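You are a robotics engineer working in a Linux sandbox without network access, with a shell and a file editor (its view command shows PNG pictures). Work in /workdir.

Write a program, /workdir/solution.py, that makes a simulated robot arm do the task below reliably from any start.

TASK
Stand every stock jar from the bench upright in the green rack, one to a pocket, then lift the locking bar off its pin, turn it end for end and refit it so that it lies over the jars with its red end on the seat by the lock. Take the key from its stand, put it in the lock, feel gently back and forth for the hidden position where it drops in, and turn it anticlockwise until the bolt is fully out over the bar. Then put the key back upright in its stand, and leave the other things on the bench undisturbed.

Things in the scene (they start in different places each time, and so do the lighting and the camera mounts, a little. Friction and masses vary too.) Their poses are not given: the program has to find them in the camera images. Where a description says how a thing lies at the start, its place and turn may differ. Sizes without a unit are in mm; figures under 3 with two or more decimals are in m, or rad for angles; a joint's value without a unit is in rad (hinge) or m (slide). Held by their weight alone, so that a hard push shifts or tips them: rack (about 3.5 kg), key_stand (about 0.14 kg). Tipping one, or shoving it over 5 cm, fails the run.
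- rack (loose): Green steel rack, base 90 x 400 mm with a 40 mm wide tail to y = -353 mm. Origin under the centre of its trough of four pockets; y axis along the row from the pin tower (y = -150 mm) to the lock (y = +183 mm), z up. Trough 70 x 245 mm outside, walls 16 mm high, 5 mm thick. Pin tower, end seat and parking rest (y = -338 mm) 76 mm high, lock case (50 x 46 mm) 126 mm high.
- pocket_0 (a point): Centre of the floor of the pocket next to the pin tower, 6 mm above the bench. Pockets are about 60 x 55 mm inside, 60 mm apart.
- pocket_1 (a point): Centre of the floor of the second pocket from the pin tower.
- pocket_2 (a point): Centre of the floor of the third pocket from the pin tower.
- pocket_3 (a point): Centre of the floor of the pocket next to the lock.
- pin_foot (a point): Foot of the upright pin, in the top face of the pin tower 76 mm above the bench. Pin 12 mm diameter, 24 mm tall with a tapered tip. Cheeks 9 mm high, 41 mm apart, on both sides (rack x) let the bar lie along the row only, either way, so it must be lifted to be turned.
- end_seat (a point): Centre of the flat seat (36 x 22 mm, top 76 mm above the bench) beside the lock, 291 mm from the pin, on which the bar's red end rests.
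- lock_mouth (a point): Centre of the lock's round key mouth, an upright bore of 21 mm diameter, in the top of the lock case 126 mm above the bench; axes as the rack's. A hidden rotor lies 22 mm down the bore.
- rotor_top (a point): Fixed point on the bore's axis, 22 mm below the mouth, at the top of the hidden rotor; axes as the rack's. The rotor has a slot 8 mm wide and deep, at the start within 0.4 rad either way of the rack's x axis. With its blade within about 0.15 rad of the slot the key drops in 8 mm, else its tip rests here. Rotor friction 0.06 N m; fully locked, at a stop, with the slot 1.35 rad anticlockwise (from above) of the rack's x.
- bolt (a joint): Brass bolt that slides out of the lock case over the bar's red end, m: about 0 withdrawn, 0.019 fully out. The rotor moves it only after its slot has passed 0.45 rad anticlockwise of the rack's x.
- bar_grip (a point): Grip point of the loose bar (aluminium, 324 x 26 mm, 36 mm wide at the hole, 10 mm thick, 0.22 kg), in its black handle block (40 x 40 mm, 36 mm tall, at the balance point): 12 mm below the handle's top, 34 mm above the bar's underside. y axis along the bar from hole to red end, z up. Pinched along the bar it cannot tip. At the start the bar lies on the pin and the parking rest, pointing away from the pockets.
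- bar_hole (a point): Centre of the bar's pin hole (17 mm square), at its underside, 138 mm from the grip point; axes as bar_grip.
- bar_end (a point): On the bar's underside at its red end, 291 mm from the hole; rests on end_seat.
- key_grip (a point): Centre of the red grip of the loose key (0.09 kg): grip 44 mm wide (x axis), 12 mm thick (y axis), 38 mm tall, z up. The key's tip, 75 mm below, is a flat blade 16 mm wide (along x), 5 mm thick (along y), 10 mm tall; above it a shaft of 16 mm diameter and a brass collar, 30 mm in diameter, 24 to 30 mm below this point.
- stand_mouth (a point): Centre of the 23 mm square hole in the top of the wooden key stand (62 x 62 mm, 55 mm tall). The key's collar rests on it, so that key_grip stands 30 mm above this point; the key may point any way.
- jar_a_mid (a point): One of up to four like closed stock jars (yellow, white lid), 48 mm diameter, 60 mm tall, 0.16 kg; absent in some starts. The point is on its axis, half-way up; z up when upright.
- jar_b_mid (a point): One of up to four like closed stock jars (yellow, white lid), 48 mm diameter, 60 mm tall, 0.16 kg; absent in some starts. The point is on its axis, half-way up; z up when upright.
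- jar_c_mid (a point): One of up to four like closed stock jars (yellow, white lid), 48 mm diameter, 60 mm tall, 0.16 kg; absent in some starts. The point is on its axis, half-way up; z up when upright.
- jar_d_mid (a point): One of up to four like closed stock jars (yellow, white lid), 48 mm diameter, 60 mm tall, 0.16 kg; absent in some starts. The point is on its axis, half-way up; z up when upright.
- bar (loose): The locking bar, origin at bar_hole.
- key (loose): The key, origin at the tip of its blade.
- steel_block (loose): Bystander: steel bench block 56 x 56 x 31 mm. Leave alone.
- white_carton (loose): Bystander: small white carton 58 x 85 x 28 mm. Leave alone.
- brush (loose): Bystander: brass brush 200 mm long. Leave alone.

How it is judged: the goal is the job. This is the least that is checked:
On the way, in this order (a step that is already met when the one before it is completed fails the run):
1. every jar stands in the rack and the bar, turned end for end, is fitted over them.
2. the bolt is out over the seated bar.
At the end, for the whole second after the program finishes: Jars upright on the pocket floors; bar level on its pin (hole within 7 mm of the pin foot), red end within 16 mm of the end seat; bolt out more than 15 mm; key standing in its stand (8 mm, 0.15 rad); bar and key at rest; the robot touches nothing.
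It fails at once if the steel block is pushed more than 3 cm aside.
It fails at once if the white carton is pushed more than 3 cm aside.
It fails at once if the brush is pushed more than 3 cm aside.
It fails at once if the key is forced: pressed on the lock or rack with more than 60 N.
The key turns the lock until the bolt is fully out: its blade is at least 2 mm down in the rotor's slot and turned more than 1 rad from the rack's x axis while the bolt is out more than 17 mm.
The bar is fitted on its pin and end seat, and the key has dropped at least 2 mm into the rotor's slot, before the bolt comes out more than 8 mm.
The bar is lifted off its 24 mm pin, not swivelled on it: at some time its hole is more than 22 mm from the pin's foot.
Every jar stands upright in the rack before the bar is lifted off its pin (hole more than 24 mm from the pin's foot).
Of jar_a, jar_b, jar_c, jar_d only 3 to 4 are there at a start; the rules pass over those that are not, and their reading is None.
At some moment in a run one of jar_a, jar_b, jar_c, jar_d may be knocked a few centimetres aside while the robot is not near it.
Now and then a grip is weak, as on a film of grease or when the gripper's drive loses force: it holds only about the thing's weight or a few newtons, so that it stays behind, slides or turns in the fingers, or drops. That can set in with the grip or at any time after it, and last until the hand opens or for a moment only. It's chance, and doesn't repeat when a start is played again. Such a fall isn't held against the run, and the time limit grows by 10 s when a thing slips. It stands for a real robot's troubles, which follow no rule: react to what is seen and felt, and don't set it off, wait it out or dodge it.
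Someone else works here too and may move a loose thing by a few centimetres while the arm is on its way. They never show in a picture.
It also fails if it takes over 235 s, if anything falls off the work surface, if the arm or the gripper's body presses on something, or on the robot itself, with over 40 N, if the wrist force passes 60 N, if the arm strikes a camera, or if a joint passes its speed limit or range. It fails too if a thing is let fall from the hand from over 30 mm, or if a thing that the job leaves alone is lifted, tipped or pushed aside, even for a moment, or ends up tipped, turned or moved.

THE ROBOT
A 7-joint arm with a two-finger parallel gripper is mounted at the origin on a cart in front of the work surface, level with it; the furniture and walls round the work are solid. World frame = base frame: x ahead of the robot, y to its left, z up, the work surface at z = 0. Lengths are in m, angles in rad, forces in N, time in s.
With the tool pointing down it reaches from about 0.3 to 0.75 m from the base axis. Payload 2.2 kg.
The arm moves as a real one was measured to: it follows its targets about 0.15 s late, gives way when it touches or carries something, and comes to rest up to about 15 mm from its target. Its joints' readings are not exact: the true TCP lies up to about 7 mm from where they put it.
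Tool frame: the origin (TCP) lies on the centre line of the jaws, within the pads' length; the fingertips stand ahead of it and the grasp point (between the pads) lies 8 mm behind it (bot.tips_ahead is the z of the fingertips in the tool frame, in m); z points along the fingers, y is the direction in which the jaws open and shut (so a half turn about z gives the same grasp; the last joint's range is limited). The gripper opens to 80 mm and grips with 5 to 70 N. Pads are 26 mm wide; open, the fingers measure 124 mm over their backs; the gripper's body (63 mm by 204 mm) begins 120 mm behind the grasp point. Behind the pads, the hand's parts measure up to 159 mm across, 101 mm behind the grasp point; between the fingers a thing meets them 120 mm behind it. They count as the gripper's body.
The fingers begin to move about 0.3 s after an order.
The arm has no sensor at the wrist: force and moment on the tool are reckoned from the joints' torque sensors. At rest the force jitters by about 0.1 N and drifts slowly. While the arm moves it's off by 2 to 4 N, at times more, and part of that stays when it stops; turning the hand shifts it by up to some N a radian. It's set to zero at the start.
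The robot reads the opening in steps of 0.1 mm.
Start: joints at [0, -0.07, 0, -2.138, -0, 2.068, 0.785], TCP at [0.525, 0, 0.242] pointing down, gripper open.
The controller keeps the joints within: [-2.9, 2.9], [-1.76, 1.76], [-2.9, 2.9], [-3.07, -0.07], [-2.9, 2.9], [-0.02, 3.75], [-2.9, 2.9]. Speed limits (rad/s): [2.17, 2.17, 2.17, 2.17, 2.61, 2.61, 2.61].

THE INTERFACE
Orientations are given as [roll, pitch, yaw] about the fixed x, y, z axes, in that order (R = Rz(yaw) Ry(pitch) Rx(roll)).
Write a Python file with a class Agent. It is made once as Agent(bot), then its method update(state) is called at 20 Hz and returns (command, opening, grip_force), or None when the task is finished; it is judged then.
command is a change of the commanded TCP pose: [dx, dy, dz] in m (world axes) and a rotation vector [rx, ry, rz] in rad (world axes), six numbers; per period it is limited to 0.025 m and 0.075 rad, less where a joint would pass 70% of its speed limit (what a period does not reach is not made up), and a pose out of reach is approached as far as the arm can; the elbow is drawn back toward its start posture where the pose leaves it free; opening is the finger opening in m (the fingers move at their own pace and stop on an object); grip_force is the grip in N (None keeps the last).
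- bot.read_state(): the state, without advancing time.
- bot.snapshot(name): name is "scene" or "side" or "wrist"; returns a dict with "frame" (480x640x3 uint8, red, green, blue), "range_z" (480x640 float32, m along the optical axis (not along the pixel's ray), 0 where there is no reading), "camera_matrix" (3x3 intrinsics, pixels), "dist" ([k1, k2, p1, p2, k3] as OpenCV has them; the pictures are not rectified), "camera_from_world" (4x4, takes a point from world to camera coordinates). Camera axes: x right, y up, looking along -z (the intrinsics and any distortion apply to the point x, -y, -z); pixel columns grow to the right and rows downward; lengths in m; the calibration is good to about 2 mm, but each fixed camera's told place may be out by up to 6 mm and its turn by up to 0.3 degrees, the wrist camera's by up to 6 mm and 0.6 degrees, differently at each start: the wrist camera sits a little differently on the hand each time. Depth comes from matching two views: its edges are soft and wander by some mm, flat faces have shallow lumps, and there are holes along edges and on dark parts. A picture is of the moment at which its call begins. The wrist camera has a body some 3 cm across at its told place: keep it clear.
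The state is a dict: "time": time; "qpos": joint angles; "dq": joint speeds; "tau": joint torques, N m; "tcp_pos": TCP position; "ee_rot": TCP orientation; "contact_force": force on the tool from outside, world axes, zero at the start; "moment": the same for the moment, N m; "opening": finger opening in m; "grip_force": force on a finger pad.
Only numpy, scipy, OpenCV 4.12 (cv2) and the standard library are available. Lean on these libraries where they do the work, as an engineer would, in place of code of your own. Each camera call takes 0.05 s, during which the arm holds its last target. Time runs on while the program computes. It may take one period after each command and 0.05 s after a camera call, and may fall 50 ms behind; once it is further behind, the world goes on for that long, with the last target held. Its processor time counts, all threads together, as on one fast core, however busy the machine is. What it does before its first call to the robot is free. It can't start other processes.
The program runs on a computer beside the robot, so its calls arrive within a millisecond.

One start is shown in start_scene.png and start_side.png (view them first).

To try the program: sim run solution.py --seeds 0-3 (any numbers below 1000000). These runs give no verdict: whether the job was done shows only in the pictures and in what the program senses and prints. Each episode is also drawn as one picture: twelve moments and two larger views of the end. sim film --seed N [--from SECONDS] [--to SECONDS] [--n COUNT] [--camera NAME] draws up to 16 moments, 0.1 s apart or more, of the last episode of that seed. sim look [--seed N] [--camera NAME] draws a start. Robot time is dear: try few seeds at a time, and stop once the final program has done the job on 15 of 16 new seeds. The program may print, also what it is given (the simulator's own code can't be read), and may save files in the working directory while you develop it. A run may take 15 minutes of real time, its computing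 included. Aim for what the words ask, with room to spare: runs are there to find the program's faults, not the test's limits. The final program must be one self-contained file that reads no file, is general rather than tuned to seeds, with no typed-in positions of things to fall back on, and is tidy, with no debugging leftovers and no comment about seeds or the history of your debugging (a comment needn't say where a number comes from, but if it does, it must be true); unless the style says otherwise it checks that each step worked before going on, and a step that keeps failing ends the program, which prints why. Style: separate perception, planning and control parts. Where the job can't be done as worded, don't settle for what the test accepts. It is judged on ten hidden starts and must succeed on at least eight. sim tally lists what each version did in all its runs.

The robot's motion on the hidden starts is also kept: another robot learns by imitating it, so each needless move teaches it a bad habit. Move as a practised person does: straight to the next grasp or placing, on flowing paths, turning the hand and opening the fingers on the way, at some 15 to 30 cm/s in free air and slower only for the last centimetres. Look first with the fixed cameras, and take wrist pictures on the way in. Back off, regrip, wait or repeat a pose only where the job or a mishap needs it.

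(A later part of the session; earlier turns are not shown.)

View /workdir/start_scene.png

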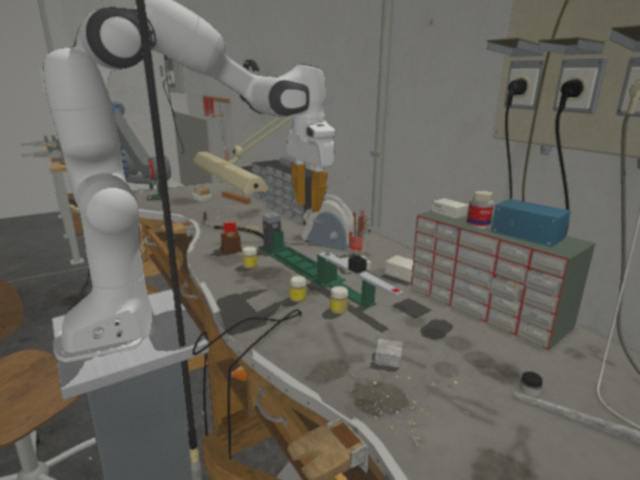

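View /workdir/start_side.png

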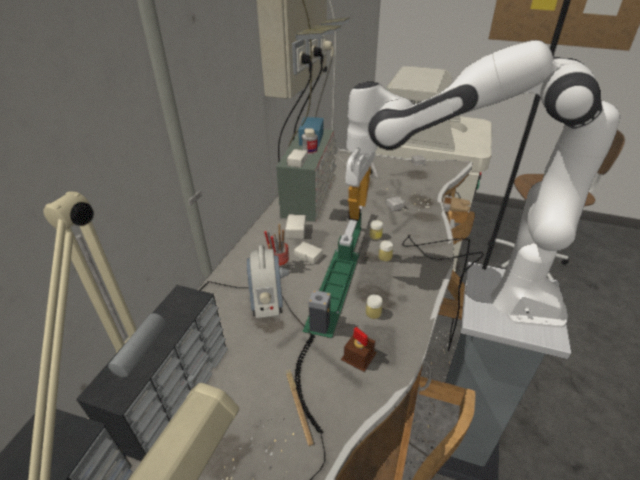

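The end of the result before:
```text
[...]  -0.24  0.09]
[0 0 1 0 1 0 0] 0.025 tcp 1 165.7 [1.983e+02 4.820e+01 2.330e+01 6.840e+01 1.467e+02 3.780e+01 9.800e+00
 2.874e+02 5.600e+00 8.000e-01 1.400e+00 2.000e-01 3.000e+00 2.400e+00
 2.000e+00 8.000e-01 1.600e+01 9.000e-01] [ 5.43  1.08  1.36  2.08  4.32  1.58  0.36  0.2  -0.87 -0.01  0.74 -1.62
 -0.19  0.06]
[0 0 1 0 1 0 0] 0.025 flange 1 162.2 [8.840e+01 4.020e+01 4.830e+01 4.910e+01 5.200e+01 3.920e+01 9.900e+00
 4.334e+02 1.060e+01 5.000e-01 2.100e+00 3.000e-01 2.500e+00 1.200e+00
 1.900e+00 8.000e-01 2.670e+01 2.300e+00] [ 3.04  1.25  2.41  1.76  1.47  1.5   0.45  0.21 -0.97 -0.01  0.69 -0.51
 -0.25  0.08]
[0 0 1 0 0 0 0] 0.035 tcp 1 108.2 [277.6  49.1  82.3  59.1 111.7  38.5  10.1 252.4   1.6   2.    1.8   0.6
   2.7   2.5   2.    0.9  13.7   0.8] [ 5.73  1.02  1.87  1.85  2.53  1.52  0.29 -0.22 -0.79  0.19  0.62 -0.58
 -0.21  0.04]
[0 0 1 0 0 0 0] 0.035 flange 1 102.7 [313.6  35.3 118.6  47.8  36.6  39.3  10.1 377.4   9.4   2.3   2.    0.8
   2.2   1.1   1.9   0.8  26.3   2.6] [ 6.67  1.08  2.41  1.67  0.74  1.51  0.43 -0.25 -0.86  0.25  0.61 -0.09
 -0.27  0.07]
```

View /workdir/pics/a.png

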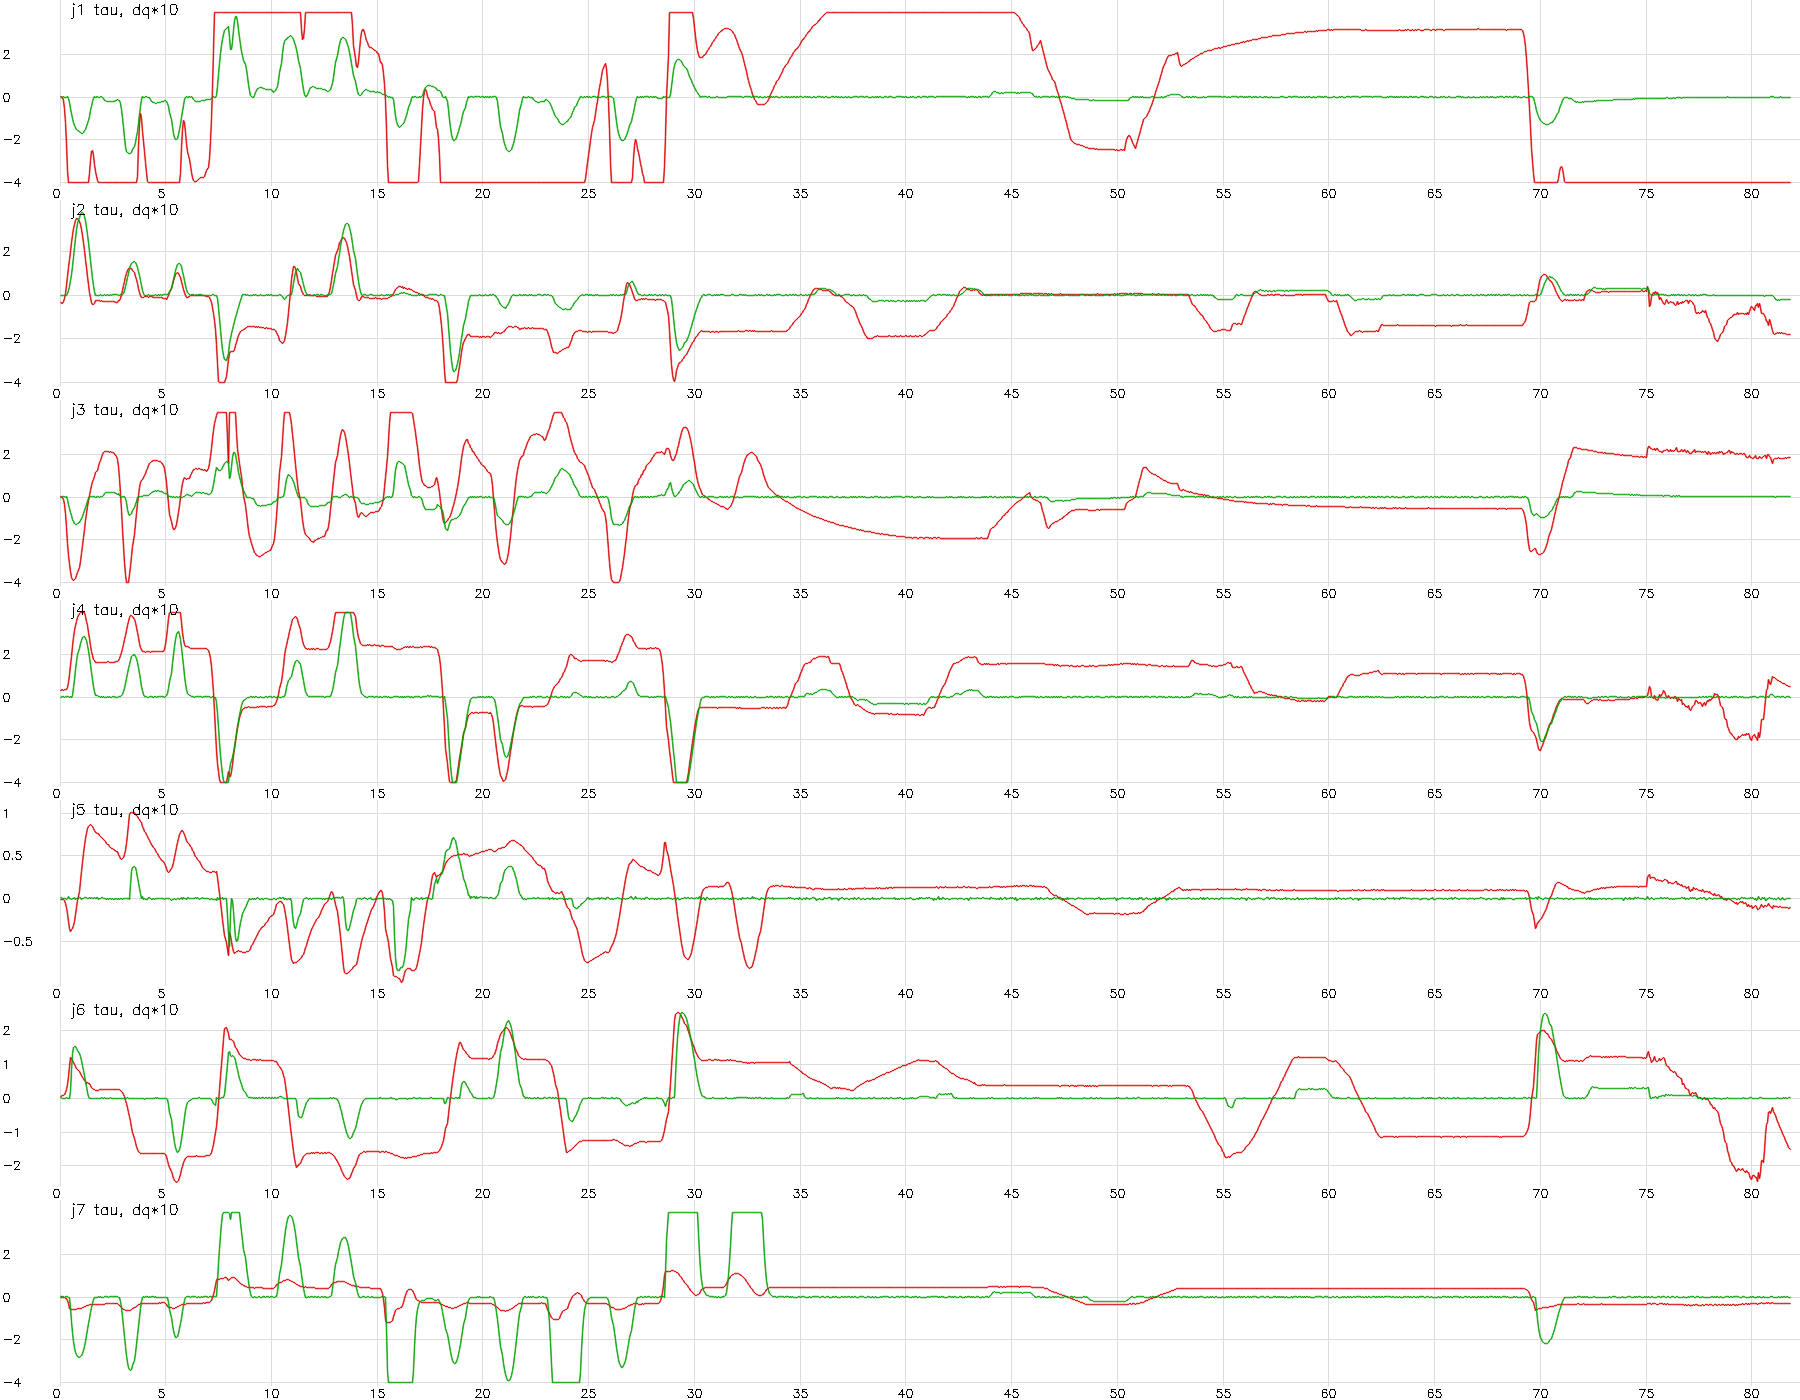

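```bash
cd /workdir; cat > dev/s7.py <<'E'
from util import *
from scipy.spatial.transform import Rotation as Ro
log,shots=pickle.load(open('data/explore.pkl','rb'))
ims=[]
for s in shots:
    P,ok=cloud(s); f=s['frame'].astype(float); grey=(f.max(2)-f.min(2))<.18*f.max(2)
    m=ok&(abs(P[...,2])<.012)&grey; m=cv2.erode(m.astype(np.uint8)|(~ok).astype(np.uint8),np.ones((9,9)))>0; m&=ok
    st=s['state']; R=Ro.from_euler('z',st['ee_rot'][2]).as_matrix()
    p=(P-np.r_[st['tcp_pos'][:2],0])@R; A=np.c_[p[m][:,:2],np.ones(m.sum())]; w=np.ones(len(A),bool)
    for i in range(5):
        c=np.linalg.lstsq(A[w],p[m][w,2],rcond=None)[0]; r=p[m][:,2]-A@c; w=abs(r)<2.5*r[w].std()
    print(st['tcp_pos'].round(3),st['ee_rot'][2].round(2),(c*1000).round(1),round(r[w].std()*1000,2))
    h=p[...,2]-p[...,:2]@c[:2]-c[2]; h[~ok]=-1; ims.append(cm(h,-.004,.004))
tile([ims[i] for i in (0,3,7,8,13,14)],'pics/a.png')
print([l['tcp_pos'][2].round(4) for l in log if 74.9<l['time']<75.6],[l['contact_force'][2].round(1) for l in log if 74.9<l['time']<75.6])
z=lambda i,r,c,k=4:cv2.resize(shots[i]['frame'][r:r+480//k,c:c+640//k,::-1],(640,480),interpolation=cv2.INTER_CUBIC)
tile([z(15,240,140),z(15,240,370),z(16,240,240),z(9,100,250),z(7,160,250),z(8,190,260),z(2,200,0),z(2,200,400),z(9,170,250),z(11,200,70),z(11,130,480),z(10,360,260)],'pics/b.png')
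E
python3 dev/s7.py
```

View /workdir/pics/a.png

View /workdir/pics/b.png

```text
[0.524 0.    0.241] -0.0 [-1.9 -7.5  1.6] 0.78
[ 0.584 -0.131  0.178] -0.01 [-4.9 -7.   2. ] 0.72
[ 0.58  -0.262  0.177] -0.01 [-8.2 -6.4  2.1] 0.72
[ 0.58  -0.332  0.197] -0.01 [-10.   -6.8   2.2] 0.74
[ 0.591 -0.213  0.189] 0.02 [-7.7 -7.3  1.9] 0.73
[0.589 0.021 0.177] 0.02 [-1.1 -7.4  1.8] 0.72
[0.591 0.201 0.197] 0.02 [ 4.  -7.4  1.8] 0.73
[0.601 0.36  0.177] 0.02 [ 8.5 -6.9  2.2] 0.71
[0.602 0.359 0.177] 1.45 [-15.4  -3.3   2.2] 0.72
[0.591 0.198 0.196] 1.45 [-17.    1.3   2. ] 0.74
[0.589 0.018 0.137] 1.45 [-16.5   6.8   1.9] 0.68
[0.593 0.023 0.173] 2.98 [-4.4 24.5  1.9] 0.72
[ 0.589 -0.131  0.176] 2.98 [-0.1 25.   2. ] 0.72
[ 0.479 -0.002  0.116] 1.45 [-14.    8.2   1.4] 0.66
[ 0.479 -0.001  0.116] -0.12 [-0.5 -3.8  1.6] 0.65
[ 0.483 -0.002  0.114] -0.13 [-0.5 -3.5  1.5] 0.65
[ 0.483 -0.002  0.114] -0.13 [-0.5 -3.5  1.4] 0.65
[ 0.483 -0.002  0.114] -0.13 [-0.4 -3.5  1.5] 0.65
[ 0.483 -0.002  0.114] -0.13 [-0.5 -3.5  1.5] 0.65
[ 0.416 -0.099  0.01 ] -0.16 [-3.4  1.5  1.2] 0.59
[np.float64(0.0128), np.float64(0.0123), np.float64(0.0118), np.float64(0.0113), np.float64(0.011), np.float64(0.0109), np.float64(0.011), np.float64(0.0109), np.float64(0.0109), np.float64(0.0109), np.float64(0.0109), np.float64(0.0108), np.float64(0.0108)] [np.float64(-1.0), np.float64(-0.6), np.float64(-1.0), np.float64(-0.7), np.float64(2.3), np.float64(3.0), np.float64(2.8), np.float64(3.0), np.float64(3.0), np.float64(3.2), np.float64(3.9), np.float64(4.6), np.float64(5.1)]
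```

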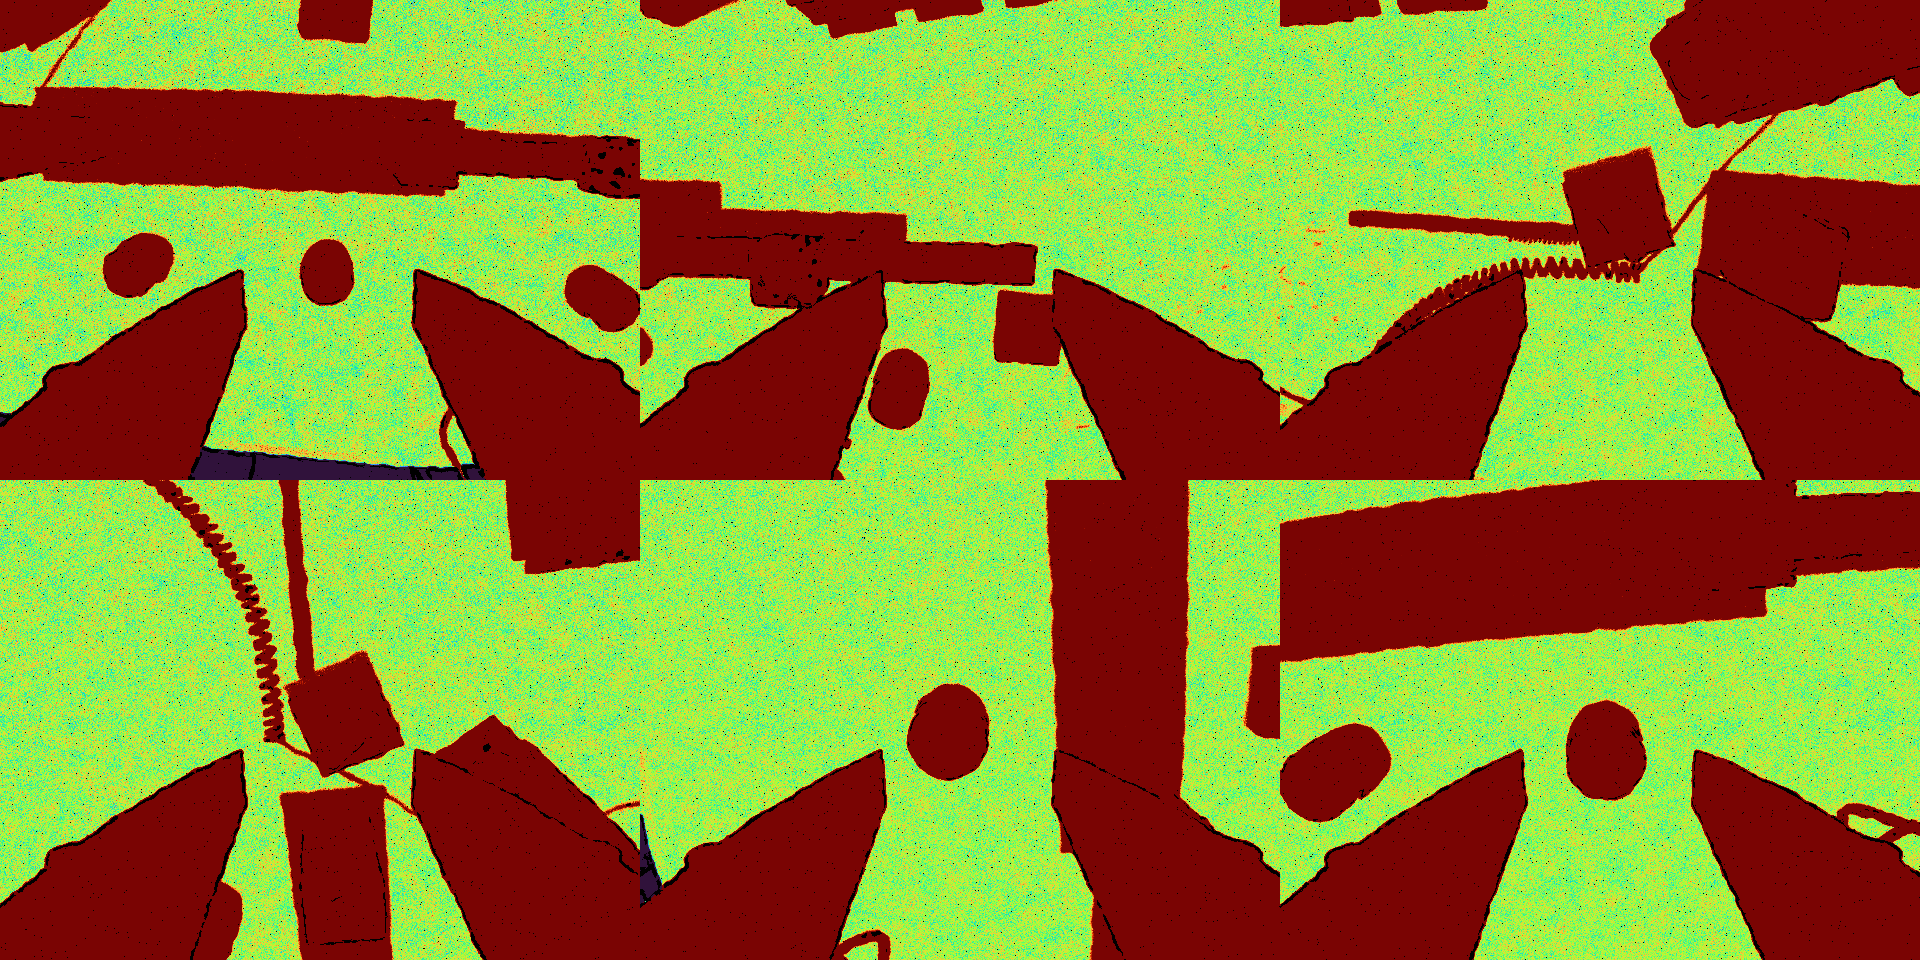

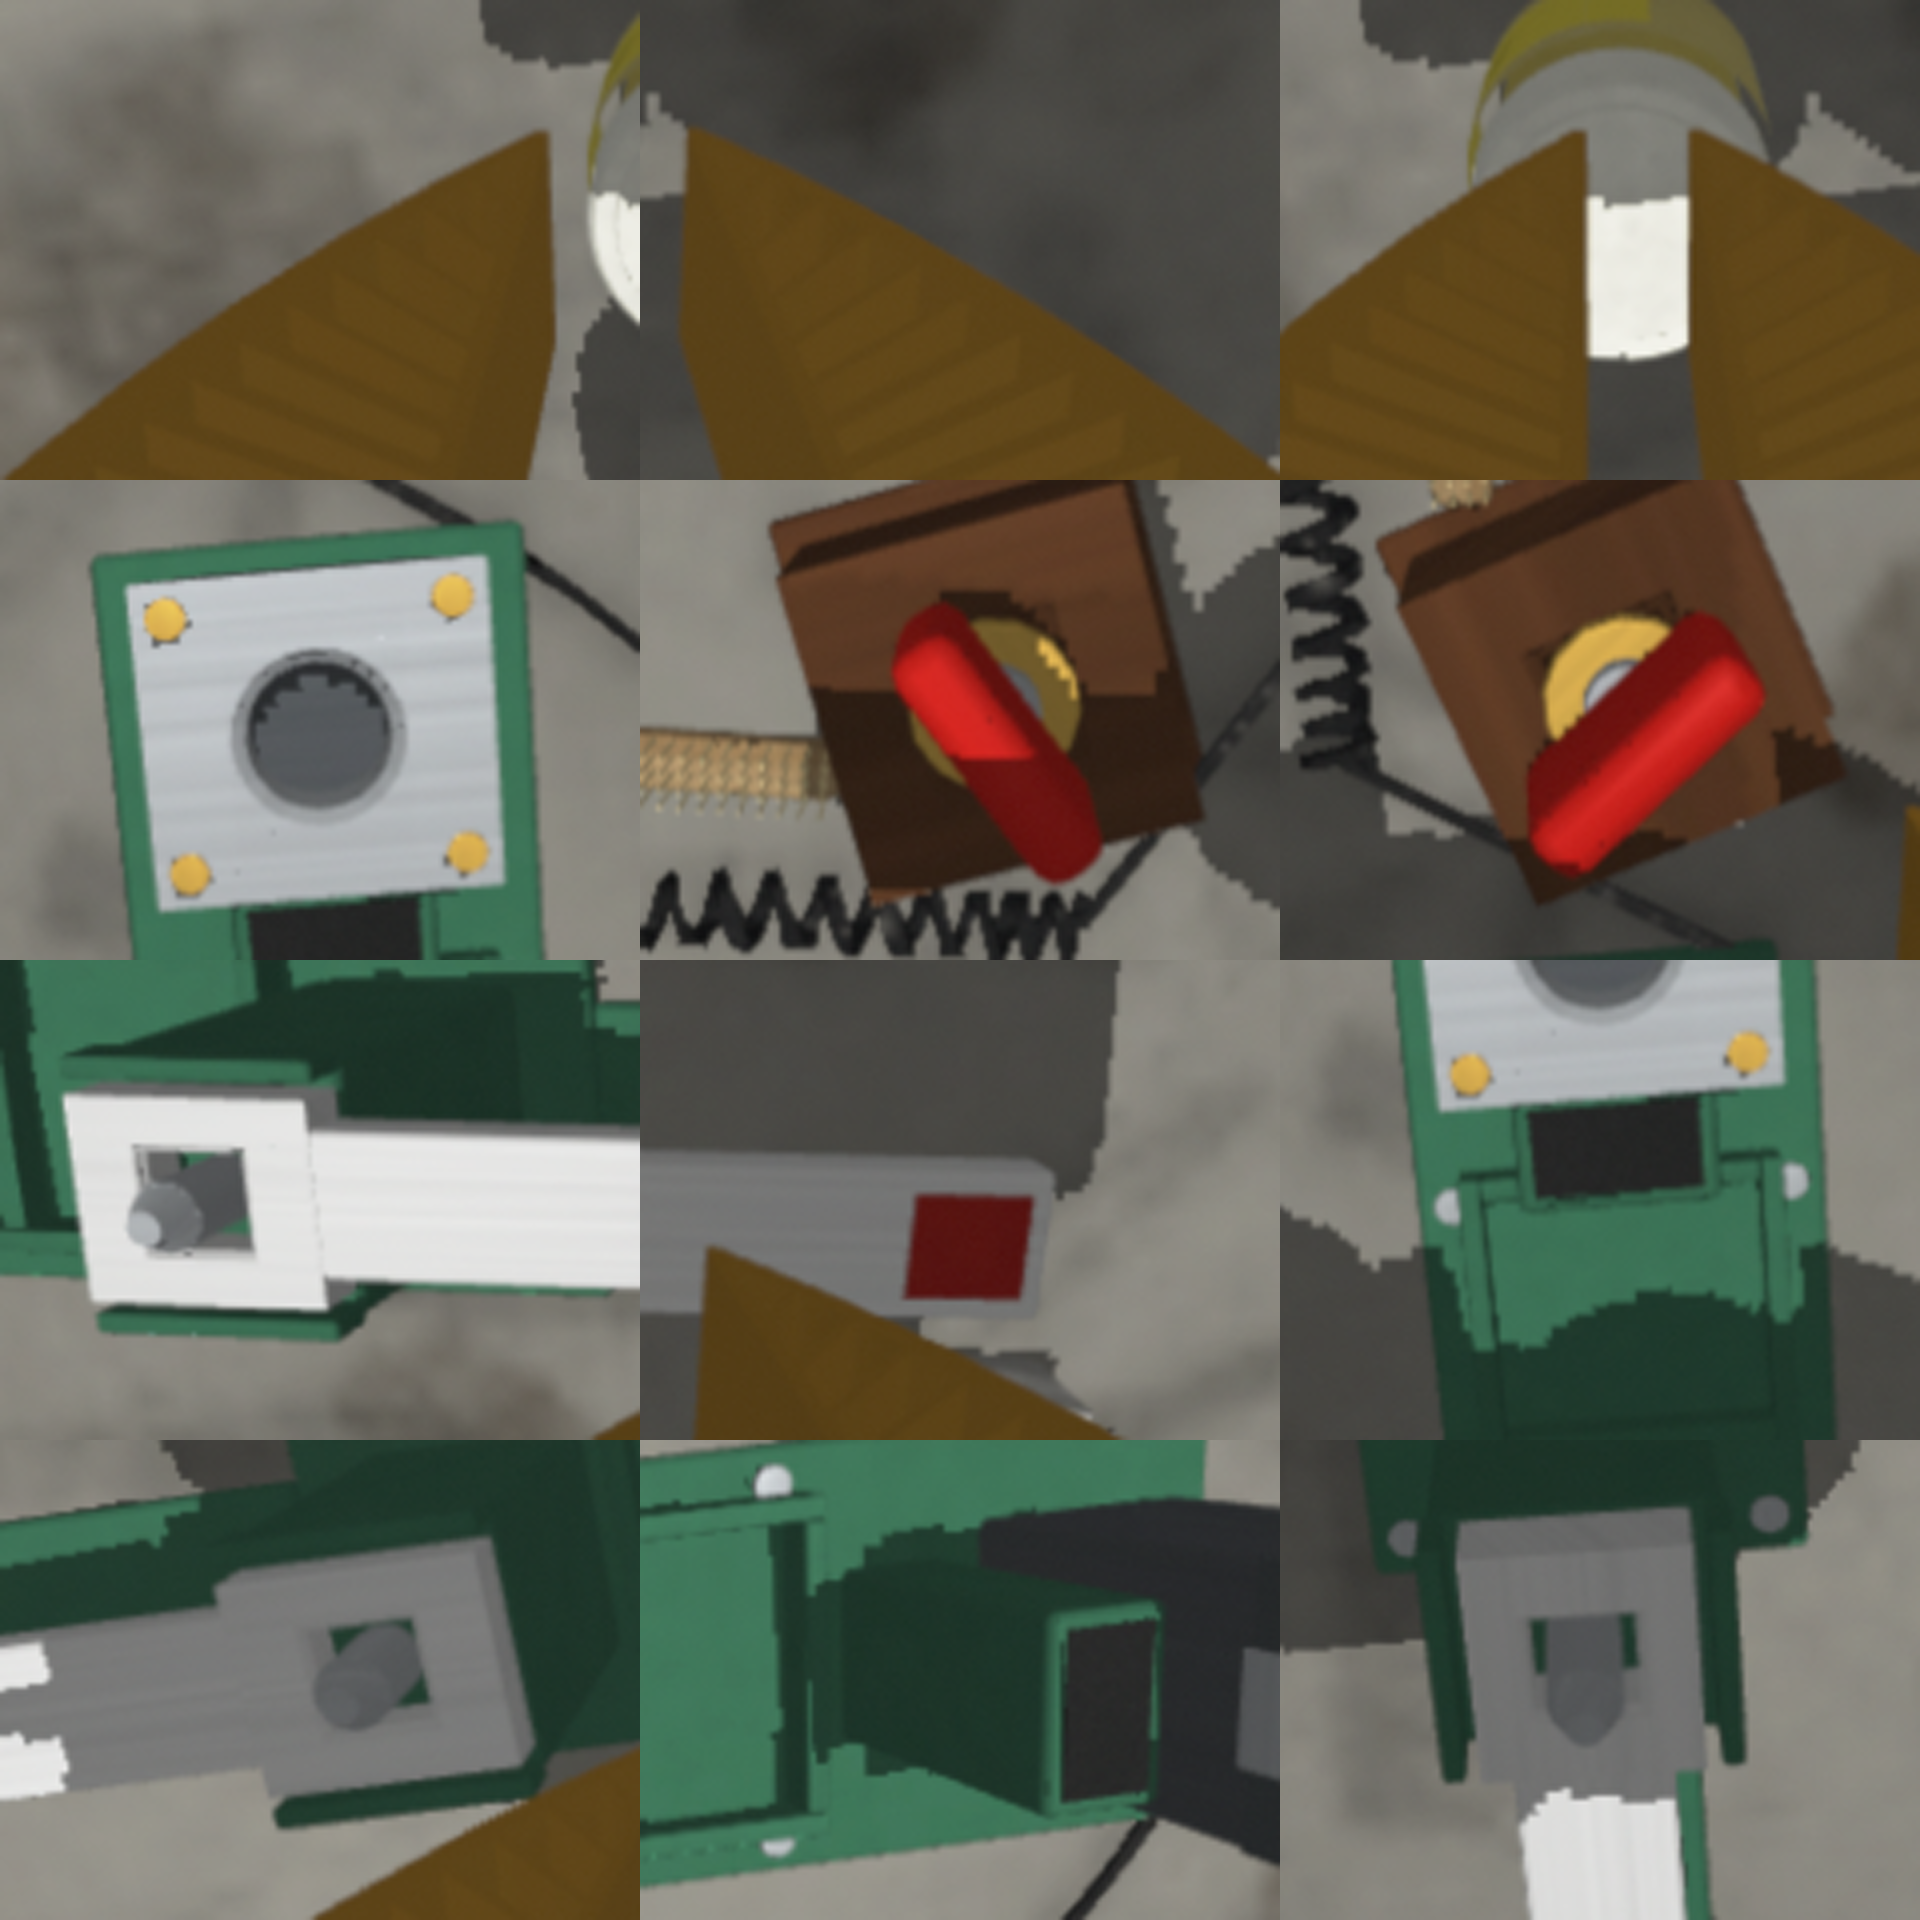

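```bash
cd /workdir; cat > dev/s8.py <<'E'
from util import *
from scipy.spatial.transform import Rotation as Ro
from scipy.optimize import least_squares
log,shots=pickle.load(open('data/explore.pkl','rb'))
S=[]
for k in range(8):
    D=pickle.load(open(f'data/start_{k}.pkl','rb')); S.append(dict(D['wrist'],state=D['state']))
S+=[shots[i] for i in (3,8,15,16)]
def proj(s,Tct,P):
    c=P@Tct[:3,:3].T+Tct[:3,3]; x=np.c_[c[:,0],-c[:,1]]/-c[:,2:]; r=(x*x).sum(1,keepdims=True); K=s['camera_matrix']
    return x*(1+s['dist'][0]*r)*K[0,0]+K[:2,2]
ims=[]
for s in S:
    st=s['state']; T=np.eye(4); T[:3,:3]=Ro.from_euler('xyz',st['ee_rot']).as_matrix(); T[:3,3]=st['tcp_pos']
    T0=s['camera_from_world']@T; w=st['opening']/2
    f=s['frame'].astype(np.float32); mask=((f[...,0]>1.15*f[...,1])&(f[...,0]>2*f[...,2])).astype(np.float32)
    P=[];Dr=[];sg=[];kind=[]
    for k in (-1,1):
        for x in np.linspace(-.010,.011,20): P.append([x,k*w,.011]);Dr.append([1,0,0]);sg.append(k);kind.append(0)
        for z in np.linspace(.005,-.055,40): P.append([-.013,k*w,z]);Dr.append([0,0,1]);sg.append(k);kind.append(1)
    P=np.array(P);Dr=np.array(Dr);sg=np.array(sg);kind=np.array(kind)
    def pose(x):
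        A=np.eye(4);A[:3,:3]=Ro.from_rotvec(x[3:6]).as_matrix();A[:3,3]=x[:3]; return T0@A
    x=np.zeros(6)
    for it in range(3):
        u=proj(s,pose(x),P); d=proj(s,pose(x),P+Dr*1e-3)-u; n=np.c_[d[:,1],-d[:,0]]/np.linalg.norm(d,axis=1)[:,None]; n*=-(np.sign(n[:,0])*sg)[:,None]
        o=np.arange(-14,14.1,.5); g=(u[:,None]+n[:,None]*o[:,None]).astype(np.float32)
        m=cv2.remap(mask,g[...,0],g[...,1],1); e=o[0]+(m.sum(1)-.5)*.5
        g=(u[:,None]+n[:,None]*(e[:,None]+np.arange(-2.5,2.6,.5))[...,None]).astype(np.float32); c=cv2.remap(f,g[...,0],g[...,1],1)
        dc=c[:,0]-c[:,-1]; al=((c-c[:,-1:])*dc[:,None]).sum(2)/((dc*dc).sum(1)[:,None]+1e-6); e2=e-2.5+(al.sum(1)-.5)*.5
        E=u+n*e2[:,None]; ok=(E[:,1]<476)
        r=least_squares(lambda x:np.r_[((proj(s,pose(x),P)-E)*n).sum(1)[ok]/.3,x[:3]/.004,x[3:]/.007],x,loss='cauchy',x_scale=.001); x=r.x
    res=((proj(s,pose(x),P)-E)*n).sum(1)
    # depth of fingers in calibrated tool frame
    C=rays(s)*s['range_z'][...,None]; Ti=np.linalg.inv(pose(x)); Q=C@Ti[:3,:3].T+Ti[:3,3]
    mm=(cv2.erode(mask,np.ones((13,13)))>0)&(s['range_z']>0)&(s['range_z']<.2); q=Q[mm]
    inner=q[(abs(q[:,0])<.008)&(abs(abs(q[:,1])-w)<.003)]
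    front=q[(abs(q[:,1])>w+.001)&(q[:,0]>.008)]
    print((x*1000).round(1),np.median(abs(res[ok])).round(2),(np.sqrt(np.diag(np.linalg.inv(r.jac.T@r.jac)))*1000).round(1),'inner',[round(1000*(np.median(abs(inner[inner[:,1]*k>0,1]))-w),2) for k in (-1,1)],'front',np.percentile(front[:,0]*1000,[50,90]).round(1))
    if s is S[0]: plot([('res',np.arange(ok.sum()),res[ok]),],'pics/a.png'); qq=Q[(mask>0)&(s['range_z']>0)&(s['range_z']<.21)]
for z in np.arange(.01,-.1,-.01):
    a=qq[abs(qq[:,2]-z)<.001]
    if len(a): print(round(z,3),np.percentile(abs(a[:,1])*1000-40,[2,98]).round(1),np.percentile(a[:,0]*1000,[2,98]).round(1))
E
python3 dev/s8.py
```

View /workdir/pics/a.png

```text
[-3.2  2.3 -1.7  8.9  0.2 -2.9] 0.06 [0.1 0.  0.1 0.9 2.  1.5] inner [np.float64(-0.22), np.float64(-0.22)] front [12.6 13.6]
[-2.5 -3.4 -0.8  2.5 -2.1 -3.3] 0.06 [0.1 0.  0.1 0.8 2.  1.5] inner [np.float64(-0.22), np.float64(-0.23)] front [12.6 13.5]
[-4.3  1.8  0.8 -4.1  1.9  4.7] 0.06 [0.1 0.  0.1 0.9 2.1 1.6] inner [np.float64(-0.26), np.float64(-0.29)] front [12.7 13.6]
[ 0.3  0.8 -2.5  4.6 -0.7  0.1] 0.06 [0.1 0.  0.1 0.9 2.1 1.5] inner [np.float64(-0.27), np.float64(-0.23)] front [12.8 13.7]
[ 1.2  0.8  4.6  2.7 -1.  -5. ] 0.05 [0.1 0.  0.1 0.9 2.  1.6] inner [np.float64(-0.26), np.float64(-0.31)] front [12.8 13.7]
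[4.4 2.3 2.4 0.3 2.  6.1] 0.06 [0.1 0.  0.1 0.9 1.9 1.5] inner [np.float64(-0.05), np.float64(-0.3)] front [12.7 13.5]
[-0.3  2.5 -4.2  3.6 -1.5 -1.9] 0.08 [0.1 0.  0.1 0.9 2.1 1.7] inner [np.float64(-0.16), np.float64(-0.24)] front [12.7 13.6]
[-0.3 -0.8 -1.6 -1.8 -4.9 -6. ] 0.08 [0.1 0.  0.1 0.9 2.1 1.5] inner [np.float64(-0.29), np.float64(-0.32)] front [12.8 13.7]
[-3.1  2.3 -1.7 10.6  2.  -0.6] 0.08 [0.1 0.  0.1 1.  2.4 1.9] inner [np.float64(-0.06), np.float64(-0.34)] front [12.7 13.7]
[-3.3  2.4 -1.6  9.6 -1.  -2.1] 0.07 [0.1 0.  0.1 0.9 2.1 1.6] inner [np.float64(-0.11), np.float64(-0.31)] front [12.7 13.6]
[-3.7  2.4 -1.   9.  -3.4 -2.9] 0.04 [0.1 0.  0.2 0.8 3.  2. ] inner [np.float64(-0.13), np.float64(-0.34)] front [12.9 13.7]
[-5.6  2.4  0.6  9.4  1.1 -5.3] 0.05 [0.3 0.  0.8 0.8 6.2 2.8] inner [np.float64(nan), np.float64(-0.17)] front [15.1 16. ]
0.01 [ 0.7 18.7] [-22.9  12.3]
0.0 [-0.3 19.4] [-12.9  13.2]
-0.01 [-0.4 14.6] [-12.7  13.6]
-0.02 [-0.3 20.1] [-12.2  13.2]
-0.03 [-0.3 20.8] [-11.9  13.7]
-0.04 [-0.3 27.8] [-11.4  13.6]
-0.05 [-0.4 27.9] [-11.1  13.7]
-0.06 [-0.4 31.2] [-10.4  13.7]
-0.07 [-0.3 38. ] [-9.4 13.7]
-0.08 [-0.4 35.1] [-9.8 13.8]
-0.09 [-0.4 35.6] [-3.4 14. ]
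numpy/_core/fromnumeric.py:3860: RuntimeWarning: Mean of empty slice.
  return _methods._mean(a, axis=axis, dtype=dtype,
numpy/_core/_methods.py:144: RuntimeWarning: invalid value encountered in scalar divide
  ret = ret.dtype.type(ret / rcount)
```

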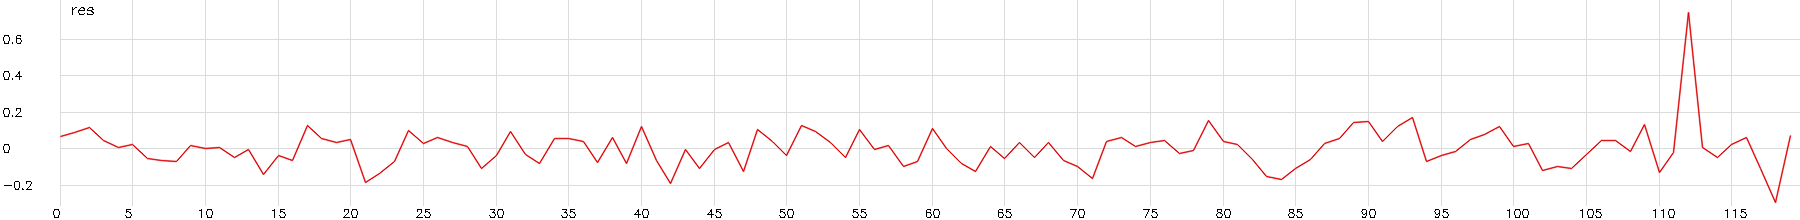

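```bash
cd /workdir; cat > dev/s9.py <<'E'
from util import *
from kin import *
from scipy.optimize import least_squares
log,shots=pickle.load(open('data/explore.pkl','rb'))
x=np.array([-3.2,2.3,-1.7,8.9,0.2,-2.9])/1000
A=np.eye(4);A[:3,:3]=Ro.from_rotvec(x[3:6]).as_matrix();A[:3,3]=x[:3]
def Tq(q):
    p,R,J=fk(q); T=np.eye(4);T[:3,:3]=R;T[:3,3]=p; return T
M=shots[0]['camera_from_world']@Tq(shots[0]['state']['qpos'])@A
pl=[]
for s in shots:
    s['camera_from_world']=M@np.linalg.inv(Tq(s['state']['qpos']))
    P,ok=cloud(s); f=s['frame'].astype(float); grey=(f.max(2)-f.min(2))<.18*f.max(2)
    m=ok&(abs(P[...,2])<.012)&grey; p=P[m][::10]; B=np.c_[p[:,:2]-s['state']['tcp_pos'][:2],np.ones(len(p))]; w=np.ones(len(B),bool)
    for i in range(5):
        c=np.linalg.lstsq(B[w],p[w,2],rcond=None)[0]; r=p[:,2]-B@c; w=abs(r)<2.5*r[w].std()
    pl.append(c); s['c']=c
def pred(s,y):
    p,R,J=fk(s['state']['qpos']); d=J@y[:7]; w=d[3:]+R@np.r_[y[7:9],0]
    return np.array([w[1],-w[0],-d[2]+y[9]])
r=least_squares(lambda y:np.r_[np.concatenate([(pred(s,y)-s['c'])/[.0005,.0005,.0002] for s in shots[:-1]]),y[:7]/.01,y[7:9]/.002,y[9]/.001],np.zeros(10))
print((r.x*1000).round(1))
for s in shots: print((s['c']*1000).round(1),((pred(s,r.x)-s['c'])*1000).round(1),(fk(s['state']['qpos'])[2]@r.x[:7]*1000).round(1))
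for s in shots:
    s['camera_from_world']=M@np.linalg.inv(Tq(s['state']['qpos']+r.x[:7]))
pickle.dump(shots,open('data/shots_cal.pkl','wb'))
def proj(s,P):
    T=s['camera_from_world'];c=P@T[:3,:3].T+T[:3,3]; x=np.stack([c[...,0],-c[...,1]],-1)/-c[...,2:]; r=(x*x).sum(-1,keepdims=True); K=s['camera_matrix']
    return (x*(1+s['dist'][0]*r)*K[0,0]+K[:2,2]).astype(np.float32)
ims=[]
for i,z in ((0,.006),(5,.006),(11,.006),(6,.006),(2,.006),(13,.006)):
    Y,X=np.meshgrid(np.arange(.28,-.42,-1/2600),np.arange(.65,.54,-1/2600)); u=proj(shots[i],np.dstack([X,Y,X*0+z]))
    ims.append(cv2.remap(shots[i]['frame'][...,::-1],u[...,0],u[...,1],1))
cv2.imwrite('pics/a.png',np.vstack(ims))
E
python3 dev/s9.py
```

View /workdir/pics/a.png

```text
[ 0.   3.7  2.4  2.  18.9  1.9 -2.6  0.1  1.6 -0.9]
[ -2.2 -16.4  -0.1] [ 0.4 -0.1  0. ] [ 1.1  5.5 -0.8 16.5 -0.2 -4. ]
[ -5.4 -15.8   0.3] [ 0.   0.2 -0. ] [ 2.   5.  -1.2 15.6 -3.8 -5.5]
[ -8.5 -15.2   0.4] [-0.2  0.3 -0. ] [ 3.   4.6 -1.3 14.8 -7.1 -5. ]
[-10.3 -15.4   0.5] [-0.2  0.3 -0. ] [ 3.7  4.6 -1.4 15.  -9.  -3.6]
[ -7.7 -16.4   0.2] [-0.1  0.1  0. ] [ 2.9  5.1 -1.2 16.2 -6.2 -4.4]
[ -1.  -16.4   0.1] [-0.1 -0.4  0. ] [ 0.7  5.4 -1.  16.6  0.5 -5.7]
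[  4.1 -16.1   0.2] [-0.1 -0.3 -0. ] [-1.   5.5 -1.1 16.4  5.5 -4.7]
[  8.5 -15.7   0.5] [-0.6 -0.2 -0.1] [-2.5  5.5 -1.4 15.8  9.5 -3.6]
[ 10.2 -16.8   0.5] [-0.3 -0.6 -0.1] [-2.6  5.5 -1.4 15.8 10.  -3.6]
[  5.6 -18.    0.4] [-0.3 -0.  -0. ] [-1.1  5.8 -1.3 16.5  5.5 -4.2]
[  0.1 -16.9   0.3] [-0.1  0.2  0. ] [ 0.7  4.9 -1.2 15.   0.1 -6.9]
[  2.  -16.1   0.1] [ 0.  -0.1 -0. ] [ 0.7  5.1 -1.  16.1  0.4 -6. ]
[ -2.2 -15.9   0.3] [ 0.1  0.2 -0. ] [ 2.   4.9 -1.2 15.5 -3.7 -5.7]
[ -1.  -14.2  -0.2] [ 0.6 -0.1  0.1] [ 0.9  3.9 -0.8 12.8 -0.3 -9. ]
[ -2.3 -12.6  -0.2] [ 0.4 -0.1  0. ] [ 0.9  3.9 -0.8 12.8 -0.3 -9. ]
[ -2.3 -12.2  -0.2] [ 0.4 -0.   0. ] [ 0.9  3.6 -0.8 12.4 -0.3 -9.3]
[ -2.1 -12.3  -0.2] [0.2 0.  0. ] [ 0.9  3.6 -0.8 12.4 -0.3 -9.3]
[ -2.1 -12.2  -0.2] [0.2 0.  0. ] [ 0.9  3.6 -0.8 12.4 -0.3 -9.3]
[ -2.1 -12.2  -0.2] [ 0.3 -0.   0. ] [ 0.9  3.6 -0.8 12.4 -0.3 -9.3]
[-4.7 -6.8 -0.6] [ 1.2 -0.1  0.4] [  1.    1.6  -0.8   7.1  -2.  -12.5]
```

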